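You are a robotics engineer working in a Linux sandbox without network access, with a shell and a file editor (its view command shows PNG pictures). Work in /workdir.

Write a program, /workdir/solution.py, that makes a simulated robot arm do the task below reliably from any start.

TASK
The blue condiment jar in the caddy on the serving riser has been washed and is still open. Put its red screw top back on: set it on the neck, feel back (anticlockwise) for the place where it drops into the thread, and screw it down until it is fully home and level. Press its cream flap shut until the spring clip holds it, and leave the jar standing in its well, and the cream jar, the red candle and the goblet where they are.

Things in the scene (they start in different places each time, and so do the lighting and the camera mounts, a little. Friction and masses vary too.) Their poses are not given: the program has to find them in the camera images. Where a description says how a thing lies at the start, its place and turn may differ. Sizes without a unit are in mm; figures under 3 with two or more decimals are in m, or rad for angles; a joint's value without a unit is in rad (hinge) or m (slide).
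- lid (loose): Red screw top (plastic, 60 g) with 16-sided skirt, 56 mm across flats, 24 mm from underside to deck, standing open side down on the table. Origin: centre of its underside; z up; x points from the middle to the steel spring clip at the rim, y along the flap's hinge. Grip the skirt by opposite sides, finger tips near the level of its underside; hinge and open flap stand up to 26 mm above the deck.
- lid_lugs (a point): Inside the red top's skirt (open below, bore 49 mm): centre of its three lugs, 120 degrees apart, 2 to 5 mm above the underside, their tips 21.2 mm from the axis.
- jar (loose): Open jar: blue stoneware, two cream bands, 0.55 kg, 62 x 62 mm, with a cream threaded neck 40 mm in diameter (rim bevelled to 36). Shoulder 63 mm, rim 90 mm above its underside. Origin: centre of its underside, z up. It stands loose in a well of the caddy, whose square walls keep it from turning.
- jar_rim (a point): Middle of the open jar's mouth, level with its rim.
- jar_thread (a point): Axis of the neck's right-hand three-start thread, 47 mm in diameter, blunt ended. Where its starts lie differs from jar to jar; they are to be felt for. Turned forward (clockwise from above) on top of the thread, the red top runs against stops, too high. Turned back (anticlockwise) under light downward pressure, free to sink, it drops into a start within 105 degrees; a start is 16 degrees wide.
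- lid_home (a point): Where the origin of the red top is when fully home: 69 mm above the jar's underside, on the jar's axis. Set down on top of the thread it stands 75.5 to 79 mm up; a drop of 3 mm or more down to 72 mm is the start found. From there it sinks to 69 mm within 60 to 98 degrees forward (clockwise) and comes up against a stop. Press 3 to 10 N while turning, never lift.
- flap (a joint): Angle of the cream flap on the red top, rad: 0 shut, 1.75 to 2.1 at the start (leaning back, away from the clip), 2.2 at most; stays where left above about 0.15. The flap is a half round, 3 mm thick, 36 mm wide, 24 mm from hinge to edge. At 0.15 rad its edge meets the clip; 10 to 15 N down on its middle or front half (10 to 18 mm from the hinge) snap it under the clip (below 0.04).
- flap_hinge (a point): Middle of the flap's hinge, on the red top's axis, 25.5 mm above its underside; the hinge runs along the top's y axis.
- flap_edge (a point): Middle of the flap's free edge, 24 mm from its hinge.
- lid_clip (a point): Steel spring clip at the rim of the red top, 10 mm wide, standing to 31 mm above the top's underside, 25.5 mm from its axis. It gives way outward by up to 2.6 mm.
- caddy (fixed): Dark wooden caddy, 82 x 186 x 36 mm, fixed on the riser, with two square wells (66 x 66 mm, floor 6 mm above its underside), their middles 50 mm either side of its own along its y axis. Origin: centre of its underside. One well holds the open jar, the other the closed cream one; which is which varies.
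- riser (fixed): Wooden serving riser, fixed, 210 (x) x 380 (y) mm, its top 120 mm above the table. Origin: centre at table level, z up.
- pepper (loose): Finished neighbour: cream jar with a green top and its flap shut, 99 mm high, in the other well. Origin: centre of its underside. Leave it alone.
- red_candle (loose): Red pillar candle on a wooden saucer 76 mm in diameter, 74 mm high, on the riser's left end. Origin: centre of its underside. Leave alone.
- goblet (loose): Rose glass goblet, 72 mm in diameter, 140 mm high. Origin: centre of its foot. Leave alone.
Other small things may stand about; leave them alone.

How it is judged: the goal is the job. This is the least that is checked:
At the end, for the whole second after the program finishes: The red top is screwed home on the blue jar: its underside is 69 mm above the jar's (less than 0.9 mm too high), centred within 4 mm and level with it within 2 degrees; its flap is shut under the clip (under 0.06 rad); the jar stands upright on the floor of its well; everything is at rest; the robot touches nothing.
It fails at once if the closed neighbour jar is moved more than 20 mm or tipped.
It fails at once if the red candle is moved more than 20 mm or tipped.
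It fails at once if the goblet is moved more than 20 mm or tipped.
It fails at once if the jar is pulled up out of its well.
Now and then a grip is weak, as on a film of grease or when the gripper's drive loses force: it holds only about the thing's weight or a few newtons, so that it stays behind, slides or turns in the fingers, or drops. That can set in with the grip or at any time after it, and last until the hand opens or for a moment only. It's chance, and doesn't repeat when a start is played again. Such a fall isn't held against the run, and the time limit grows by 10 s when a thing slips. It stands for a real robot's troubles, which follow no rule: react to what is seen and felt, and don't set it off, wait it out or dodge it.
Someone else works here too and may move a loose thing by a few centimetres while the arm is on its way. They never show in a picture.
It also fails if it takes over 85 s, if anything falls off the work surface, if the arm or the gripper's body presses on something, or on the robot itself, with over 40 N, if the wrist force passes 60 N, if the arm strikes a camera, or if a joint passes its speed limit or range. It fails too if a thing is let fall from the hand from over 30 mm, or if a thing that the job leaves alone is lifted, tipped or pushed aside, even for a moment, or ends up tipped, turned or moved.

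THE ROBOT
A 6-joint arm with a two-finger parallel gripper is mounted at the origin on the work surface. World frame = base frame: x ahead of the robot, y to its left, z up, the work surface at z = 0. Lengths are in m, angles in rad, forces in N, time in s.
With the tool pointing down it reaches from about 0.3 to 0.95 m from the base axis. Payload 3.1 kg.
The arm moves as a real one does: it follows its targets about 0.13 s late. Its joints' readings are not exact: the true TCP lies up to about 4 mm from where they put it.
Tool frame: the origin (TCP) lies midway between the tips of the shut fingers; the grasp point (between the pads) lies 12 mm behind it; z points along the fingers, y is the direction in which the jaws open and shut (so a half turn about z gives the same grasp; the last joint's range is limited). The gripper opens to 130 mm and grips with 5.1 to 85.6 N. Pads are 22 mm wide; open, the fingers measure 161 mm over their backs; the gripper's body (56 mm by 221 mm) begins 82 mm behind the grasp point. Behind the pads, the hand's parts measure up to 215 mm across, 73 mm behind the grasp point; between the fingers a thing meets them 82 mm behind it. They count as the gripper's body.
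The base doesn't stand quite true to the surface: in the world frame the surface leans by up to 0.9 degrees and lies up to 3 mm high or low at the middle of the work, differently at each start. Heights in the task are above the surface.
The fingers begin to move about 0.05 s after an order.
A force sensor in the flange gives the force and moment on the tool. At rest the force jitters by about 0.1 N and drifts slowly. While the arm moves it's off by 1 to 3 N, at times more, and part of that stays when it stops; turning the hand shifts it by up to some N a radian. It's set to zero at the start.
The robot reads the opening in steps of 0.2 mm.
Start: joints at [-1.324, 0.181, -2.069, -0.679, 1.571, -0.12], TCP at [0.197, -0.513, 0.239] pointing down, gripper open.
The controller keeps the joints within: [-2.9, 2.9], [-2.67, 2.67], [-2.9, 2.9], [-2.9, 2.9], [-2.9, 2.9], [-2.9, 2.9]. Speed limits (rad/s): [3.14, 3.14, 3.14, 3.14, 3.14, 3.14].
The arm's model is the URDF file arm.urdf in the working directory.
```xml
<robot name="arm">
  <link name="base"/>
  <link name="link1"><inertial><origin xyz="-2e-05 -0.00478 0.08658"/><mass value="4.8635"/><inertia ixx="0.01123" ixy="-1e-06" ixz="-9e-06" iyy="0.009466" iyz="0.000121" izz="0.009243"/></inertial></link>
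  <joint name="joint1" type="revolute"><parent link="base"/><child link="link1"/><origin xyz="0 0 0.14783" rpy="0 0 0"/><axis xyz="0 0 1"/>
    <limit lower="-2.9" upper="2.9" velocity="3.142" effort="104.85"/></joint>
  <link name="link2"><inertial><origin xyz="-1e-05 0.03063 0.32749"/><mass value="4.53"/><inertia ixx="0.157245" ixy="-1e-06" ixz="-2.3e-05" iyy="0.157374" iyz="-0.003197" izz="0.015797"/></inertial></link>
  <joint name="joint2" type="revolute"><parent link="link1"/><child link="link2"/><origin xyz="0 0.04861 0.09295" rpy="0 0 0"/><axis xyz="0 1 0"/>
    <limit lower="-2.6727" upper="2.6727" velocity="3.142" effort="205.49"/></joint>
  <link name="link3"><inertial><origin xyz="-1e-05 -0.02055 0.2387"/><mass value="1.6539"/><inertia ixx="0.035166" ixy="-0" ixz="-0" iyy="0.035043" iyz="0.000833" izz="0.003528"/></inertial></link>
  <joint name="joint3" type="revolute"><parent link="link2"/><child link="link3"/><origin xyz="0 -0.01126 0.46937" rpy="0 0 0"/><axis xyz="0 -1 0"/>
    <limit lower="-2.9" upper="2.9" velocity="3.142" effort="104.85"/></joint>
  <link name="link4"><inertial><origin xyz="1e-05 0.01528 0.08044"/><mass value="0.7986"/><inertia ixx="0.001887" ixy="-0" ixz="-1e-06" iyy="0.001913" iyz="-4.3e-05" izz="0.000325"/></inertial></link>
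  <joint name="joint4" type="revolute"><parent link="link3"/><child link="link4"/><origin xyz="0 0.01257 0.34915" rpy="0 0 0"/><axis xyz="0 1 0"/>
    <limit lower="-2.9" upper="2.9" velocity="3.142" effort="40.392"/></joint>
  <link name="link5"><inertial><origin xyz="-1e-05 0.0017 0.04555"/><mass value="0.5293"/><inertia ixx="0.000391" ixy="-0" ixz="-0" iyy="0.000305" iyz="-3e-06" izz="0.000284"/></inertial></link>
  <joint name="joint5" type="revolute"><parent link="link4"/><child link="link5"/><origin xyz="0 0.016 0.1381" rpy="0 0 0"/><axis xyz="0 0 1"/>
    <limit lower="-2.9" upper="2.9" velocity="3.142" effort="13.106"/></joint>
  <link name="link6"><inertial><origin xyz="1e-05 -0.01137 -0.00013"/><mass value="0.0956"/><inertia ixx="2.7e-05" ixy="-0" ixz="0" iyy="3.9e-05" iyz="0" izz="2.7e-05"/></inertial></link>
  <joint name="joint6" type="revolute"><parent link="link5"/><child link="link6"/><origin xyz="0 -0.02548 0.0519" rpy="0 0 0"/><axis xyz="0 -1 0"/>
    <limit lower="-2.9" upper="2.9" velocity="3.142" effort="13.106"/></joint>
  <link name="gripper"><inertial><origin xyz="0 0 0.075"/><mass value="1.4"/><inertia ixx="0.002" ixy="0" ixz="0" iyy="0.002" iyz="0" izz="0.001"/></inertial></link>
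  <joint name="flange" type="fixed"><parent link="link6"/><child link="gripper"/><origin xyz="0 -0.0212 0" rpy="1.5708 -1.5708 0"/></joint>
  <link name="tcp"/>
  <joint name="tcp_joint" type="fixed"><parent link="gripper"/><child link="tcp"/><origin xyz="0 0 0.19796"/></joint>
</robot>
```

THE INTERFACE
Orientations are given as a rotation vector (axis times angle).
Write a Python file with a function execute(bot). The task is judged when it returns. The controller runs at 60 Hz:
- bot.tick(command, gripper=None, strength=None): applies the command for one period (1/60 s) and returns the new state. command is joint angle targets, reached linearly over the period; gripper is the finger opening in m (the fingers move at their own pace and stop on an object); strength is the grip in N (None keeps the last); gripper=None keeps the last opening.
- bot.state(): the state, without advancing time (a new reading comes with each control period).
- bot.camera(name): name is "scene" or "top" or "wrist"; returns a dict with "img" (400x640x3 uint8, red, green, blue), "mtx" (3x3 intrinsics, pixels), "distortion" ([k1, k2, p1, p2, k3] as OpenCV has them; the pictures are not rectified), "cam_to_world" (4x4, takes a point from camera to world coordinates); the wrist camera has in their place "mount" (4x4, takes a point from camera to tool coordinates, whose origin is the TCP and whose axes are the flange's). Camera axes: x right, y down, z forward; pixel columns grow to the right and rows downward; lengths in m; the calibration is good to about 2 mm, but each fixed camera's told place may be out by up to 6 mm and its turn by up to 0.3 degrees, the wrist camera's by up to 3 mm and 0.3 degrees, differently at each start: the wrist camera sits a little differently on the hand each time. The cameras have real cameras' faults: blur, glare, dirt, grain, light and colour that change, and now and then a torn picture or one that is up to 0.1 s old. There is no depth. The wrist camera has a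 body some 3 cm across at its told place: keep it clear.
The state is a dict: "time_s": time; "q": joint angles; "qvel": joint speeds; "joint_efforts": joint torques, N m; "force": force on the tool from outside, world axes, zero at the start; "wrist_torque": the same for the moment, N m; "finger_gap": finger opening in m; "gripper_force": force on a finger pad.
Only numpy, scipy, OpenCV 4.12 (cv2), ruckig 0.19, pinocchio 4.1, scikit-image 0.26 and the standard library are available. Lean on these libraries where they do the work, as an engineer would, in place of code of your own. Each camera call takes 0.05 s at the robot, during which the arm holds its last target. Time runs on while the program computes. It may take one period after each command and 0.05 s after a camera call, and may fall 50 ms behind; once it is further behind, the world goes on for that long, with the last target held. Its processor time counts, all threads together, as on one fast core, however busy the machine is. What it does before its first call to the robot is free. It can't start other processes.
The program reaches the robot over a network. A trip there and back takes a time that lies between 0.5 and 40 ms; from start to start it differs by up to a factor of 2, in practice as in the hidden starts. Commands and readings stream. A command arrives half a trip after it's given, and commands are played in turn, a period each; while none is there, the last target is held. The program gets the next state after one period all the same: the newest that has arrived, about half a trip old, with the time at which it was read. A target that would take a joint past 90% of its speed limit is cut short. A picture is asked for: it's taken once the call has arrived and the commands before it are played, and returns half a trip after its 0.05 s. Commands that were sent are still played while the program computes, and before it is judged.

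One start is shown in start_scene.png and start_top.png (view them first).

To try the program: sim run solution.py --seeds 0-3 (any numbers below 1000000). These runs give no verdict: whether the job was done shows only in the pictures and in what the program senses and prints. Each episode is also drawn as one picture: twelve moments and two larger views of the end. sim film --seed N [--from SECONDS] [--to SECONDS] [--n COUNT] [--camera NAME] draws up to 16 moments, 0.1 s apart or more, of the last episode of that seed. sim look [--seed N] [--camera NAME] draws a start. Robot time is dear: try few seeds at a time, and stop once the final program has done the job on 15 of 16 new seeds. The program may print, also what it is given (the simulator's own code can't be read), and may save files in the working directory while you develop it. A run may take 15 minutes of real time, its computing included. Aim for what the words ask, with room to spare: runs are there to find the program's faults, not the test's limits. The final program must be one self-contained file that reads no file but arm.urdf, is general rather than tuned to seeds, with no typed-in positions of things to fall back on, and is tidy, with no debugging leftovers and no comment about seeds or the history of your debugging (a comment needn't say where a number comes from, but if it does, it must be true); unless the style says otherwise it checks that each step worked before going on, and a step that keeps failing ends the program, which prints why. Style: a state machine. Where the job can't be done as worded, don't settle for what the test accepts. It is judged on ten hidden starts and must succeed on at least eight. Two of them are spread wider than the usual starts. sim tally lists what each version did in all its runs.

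View /workdir/start_scene.png

View /workdir/start_top.png

```bash
cd /workdir; ls -la; sim --help; cat arm.urdf | head -50; nproc; python3 --version
```

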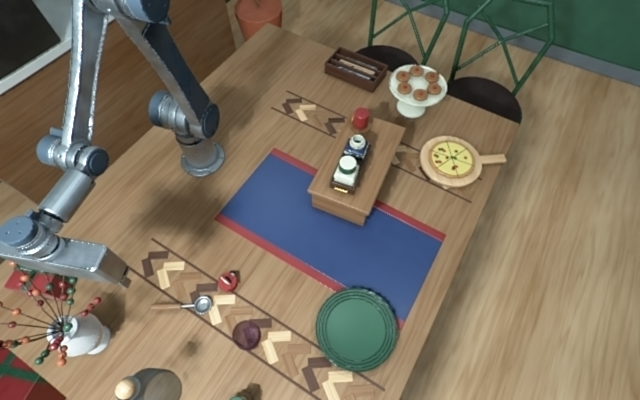

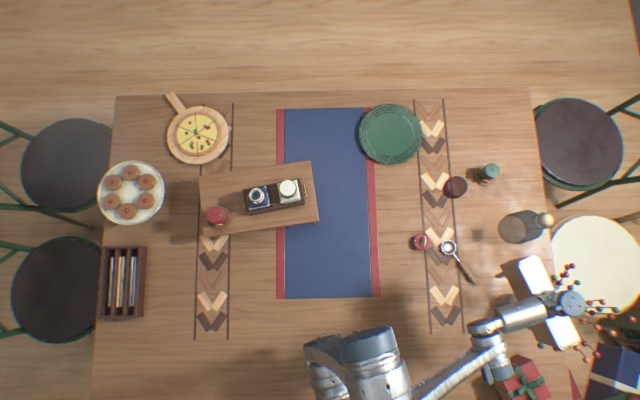

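```text
total 676
drwxr-xr-x  3 agent agent   4096 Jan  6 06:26 .
drwxr-xr-x 23 root  root    4096 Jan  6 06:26 ..
-rw-r--r--  1 agent agent   3044 Jan  1  1970 arm.urdf
drwxr-xr-x  2 agent agent   4096 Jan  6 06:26 pics
-rw-r--r--  1 agent agent 341451 Jan  1  1970 start_scene.png
-rw-r--r--  1 agent agent 329173 Jan  1  1970 start_top.png
usage: sim [-h] {run,look,film,tally} ...

positional arguments:
  {run,look,film,tally}

options:
  -h, --help            show this help message and exit
<robot name="arm">
  <link name="base"/>
  <link name="link1"><inertial><origin xyz="-2e-05 -0.00478 0.08658"/><mass value="4.8635"/><inertia ixx="0.01123" ixy="-1e-06" ixz="-9e-06" iyy="0.009466" iyz="0.000121" izz="0.009243"/></inertial></link>
  <joint name="joint1" type="revolute"><parent link="base"/><child link="link1"/><origin xyz="0 0 0.14783" rpy="0 0 0"/><axis xyz="0 0 1"/>
    <limit lower="-2.9" upper="2.9" velocity="3.142" effort="104.85"/></joint>
  <link name="link2"><inertial><origin xyz="-1e-05 0.03063 0.32749"/><mass value="4.53"/><inertia ixx="0.157245" ixy="-1e-06" ixz="-2.3e-05" iyy="0.157374" iyz="-0.003197" izz="0.015797"/></inertial></link>
  <joint name="joint2" type="revolute"><parent link="link1"/><child link="link2"/><origin xyz="0 0.04861 0.09295" rpy="0 0 0"/><axis xyz="0 1 0"/>
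    <limit lower="-2.6727" upper="2.6727" velocity="3.142" effort="205.49"/></joint>
  <link name="link3"><inertial><origin xyz="-1e-05 -0.02055 0.2387"/><mass value="1.6539"/><inertia ixx="0.035166" ixy="-0" ixz="-0" iyy="0.035043" iyz="0.000833" izz="0.003528"/></inertial></link>
  <joint name="joint3" type="revolute"><parent link="link2"/><child link="link3"/><origin xyz="0 -0.01126 0.46937" rpy="0 0 0"/><axis xyz="0 -1 0"/>
    <limit lower="-2.9" upper="2.9" velocity="3.142" effort="104.85"/></joint>
  <link name="link4"><inertial><origin xyz="1e-05 0.01528 0.08044"/><mass value="0.7986"/><inertia ixx="0.001887" ixy="-0" ixz="-1e-06" iyy="0.001913" iyz="-4.3e-05" izz="0.000325"/></inertial></link>
  <joint name="joint4" type="revolute"><parent link="link3"/><child link="link4"/><origin xyz="0 0.01257 0.34915" rpy="0 0 0"/><axis xyz="0 1 0"/>
    <limit lower="-2.9" upper="2.9" velocity="3.142" effort="40.392"/></joint>
  <link name="link5"><inertial><origin xyz="-1e-05 0.0017 0.04555"/><mass value="0.5293"/><inertia ixx="0.000391" ixy="-0" ixz="-0" iyy="0.000305" iyz="-3e-06" izz="0.000284"/></inertial></link>
  <joint name="joint5" type="revolute"><parent link="link4"/><child link="link5"/><origin xyz="0 0.016 0.1381" rpy="0 0 0"/><axis xyz="0 0 1"/>
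    <limit lower="-2.9" upper="2.9" velocity="3.142" effort="13.106"/></joint>
  <link name="link6"><inertial><origin xyz="1e-05 -0.01137 -0.00013"/><mass value="0.0956"/><inertia ixx="2.7e-05" ixy="-0" ixz="0" iyy="3.9e-05" iyz="0" izz="2.7e-05"/></inertial></link>
  <joint name="joint6" type="revolute"><parent link="link5"/><child link="link6"/><origin xyz="0 -0.02548 0.0519" rpy="0 0 0"/><axis xyz="0 -1 0"/>
    <limit lower="-2.9" upper="2.9" velocity="3.142" effort="13.106"/></joint>
  <link name="gripper"><inertial><origin xyz="0 0 0.075"/><mass value="1.4"/><inertia ixx="0.002" ixy="0" ixz="0" iyy="0.002" iyz="0" izz="0.001"/></inertial></link>
  <joint name="flange" type="fixed"><parent link="link6"/><child link="gripper"/><origin xyz="0 -0.0212 0" rpy="1.5708 -1.5708 0"/></joint>
  <link name="tcp"/>
  <joint name="tcp_joint" type="fixed"><parent link="gripper"/><child link="tcp"/><origin xyz="0 0 0.19796"/></joint>
</robot>4
Python 3.13.15
```

```bash
cd /workdir; for c in run look film tally; do sim $c --help; done; ls pics; sim tally
```

```text
usage: sim run [-h] [--seeds SEEDS] [--film] program

positional arguments:
  program

options:
  -h, --help     show this help message and exit
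  --seeds SEEDS
  --film
usage: sim look [-h] [--seed SEED] [--camera CAMERA]

options:
  -h, --help       show this help message and exit
  --seed SEED
  --camera CAMERA
usage: sim film [-h] [--seed SEED] [--from START] [--to STOP] [--n N]
                [--camera CAMERA]

options:
  -h, --help       show this help message and exit
  --seed SEED
  --from START
  --to STOP
  --n N
  --camera CAMERA
usage: sim tally [-h] [program]

positional arguments:
  program

options:
  -h, --help  show this help message and exit
no runs yet
```

```bash
cd /workdir; for s in 0 1 2 3 4 5; do sim look --seed $s --camera top; done; sim look --seed 0 --camera wrist;  sim look --seed 0 --camera scene; ls pics
```

```text
picture: /workdir/pics/look_1.png
picture: /workdir/pics/look_2.png
picture: /workdir/pics/look_3.png
picture: /workdir/pics/look_4.png
picture: /workdir/pics/look_5.png
picture: /workdir/pics/look_6.png
picture: /workdir/pics/look_7.png
picture: /workdir/pics/look_8.png
look_1.png
look_2.png
look_3.png
look_4.png
look_5.png
look_6.png
look_7.png
look_8.png
```

```bash
cd /workdir; python3 -c "
import cv2,numpy as np
im=[cv2.imread(f'pics/look_{i}.png') for i in range(1,9)]
print([i.shape for i in im])
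cv2.imwrite('m.png',np.vstack([np.hstack(im[i:i+2]) for i in range(0,8,2)]))"
```

View /workdir/m.png

```text
[(400, 640, 3), (400, 640, 3), (400, 640, 3), (400, 640, 3), (400, 640, 3), (400, 640, 3), (400, 640, 3), (400, 640, 3)]
```

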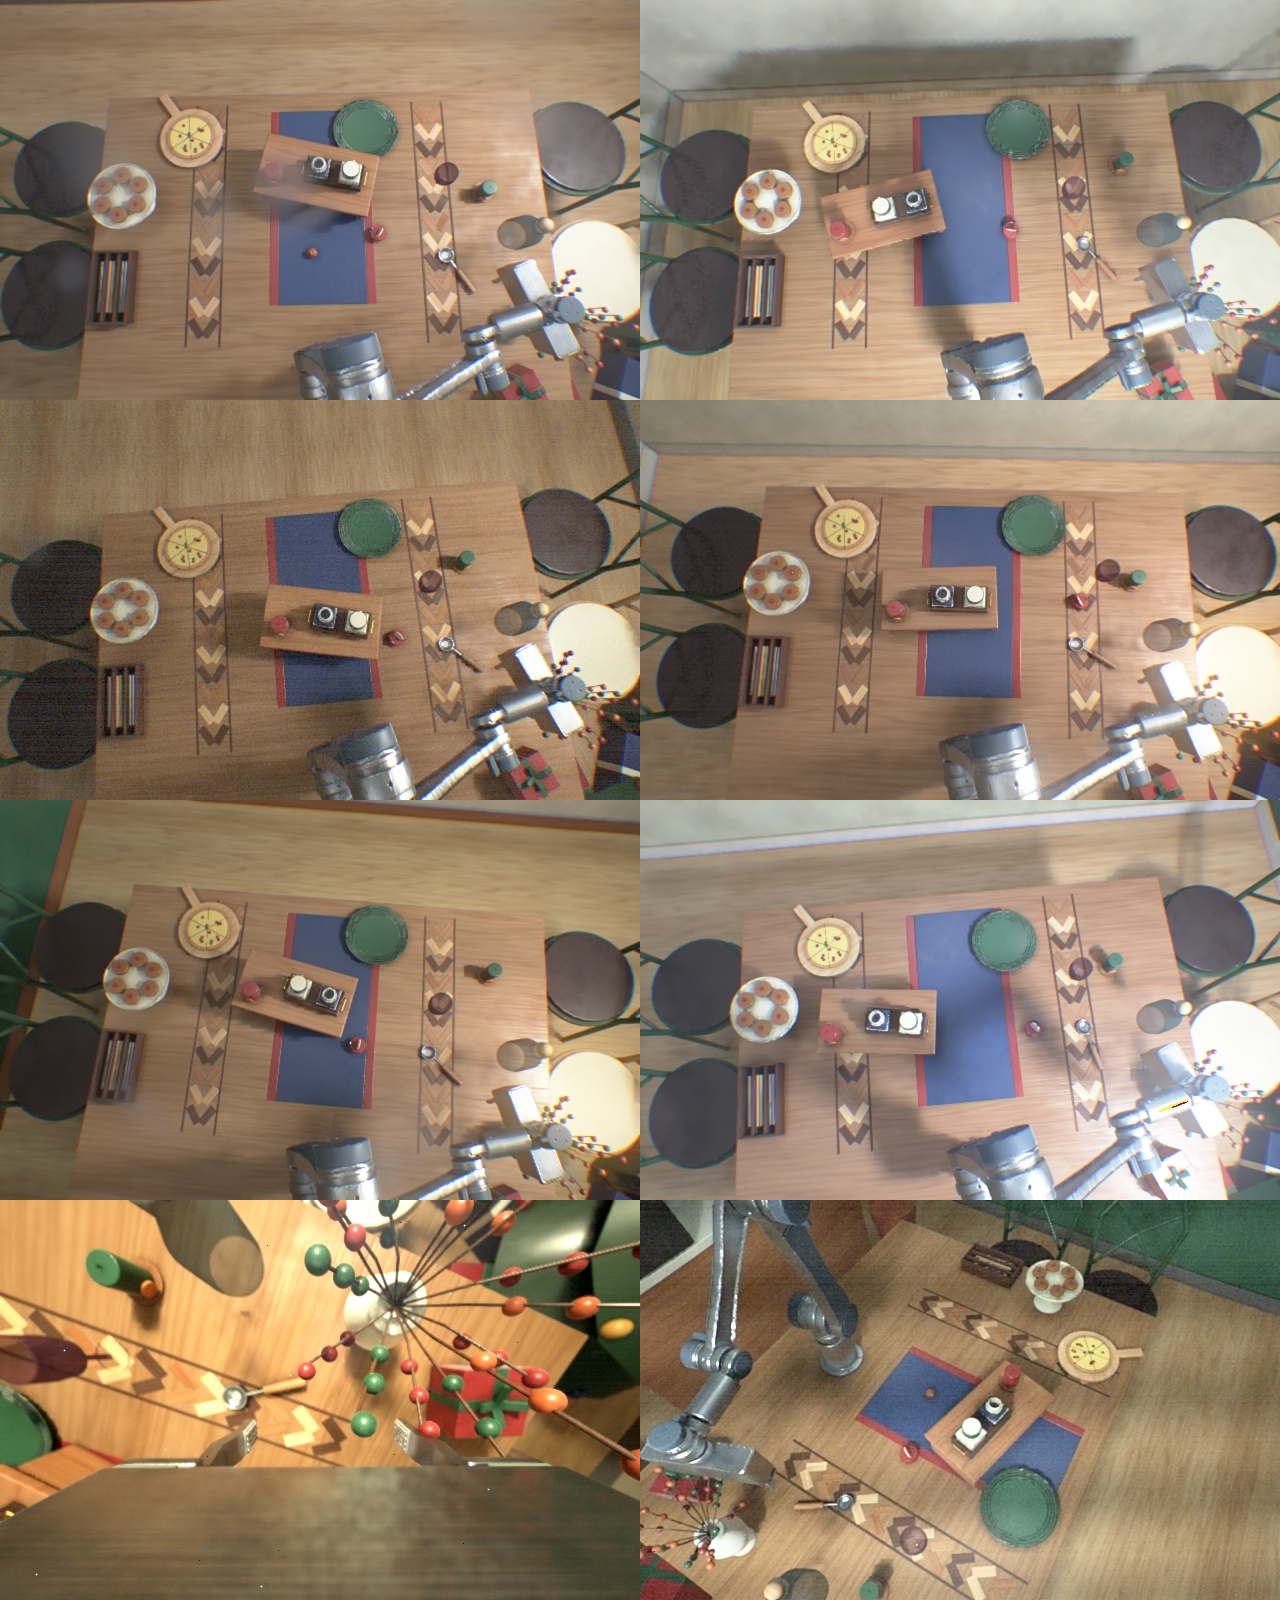

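```bash
cd /workdir; for s in $(seq 6 29); do sim look --seed $s --camera top >/dev/null; done; python3 -c "
import cv2,numpy as np
im=[cv2.imread(f'pics/look_{i}.png')[60:340,140:560] for i in range(9,33)]
cv2.imwrite('m.png',np.vstack([np.hstack(im[i:i+4]) for i in range(0,24,4)]))"
```

View /workdir/m.png

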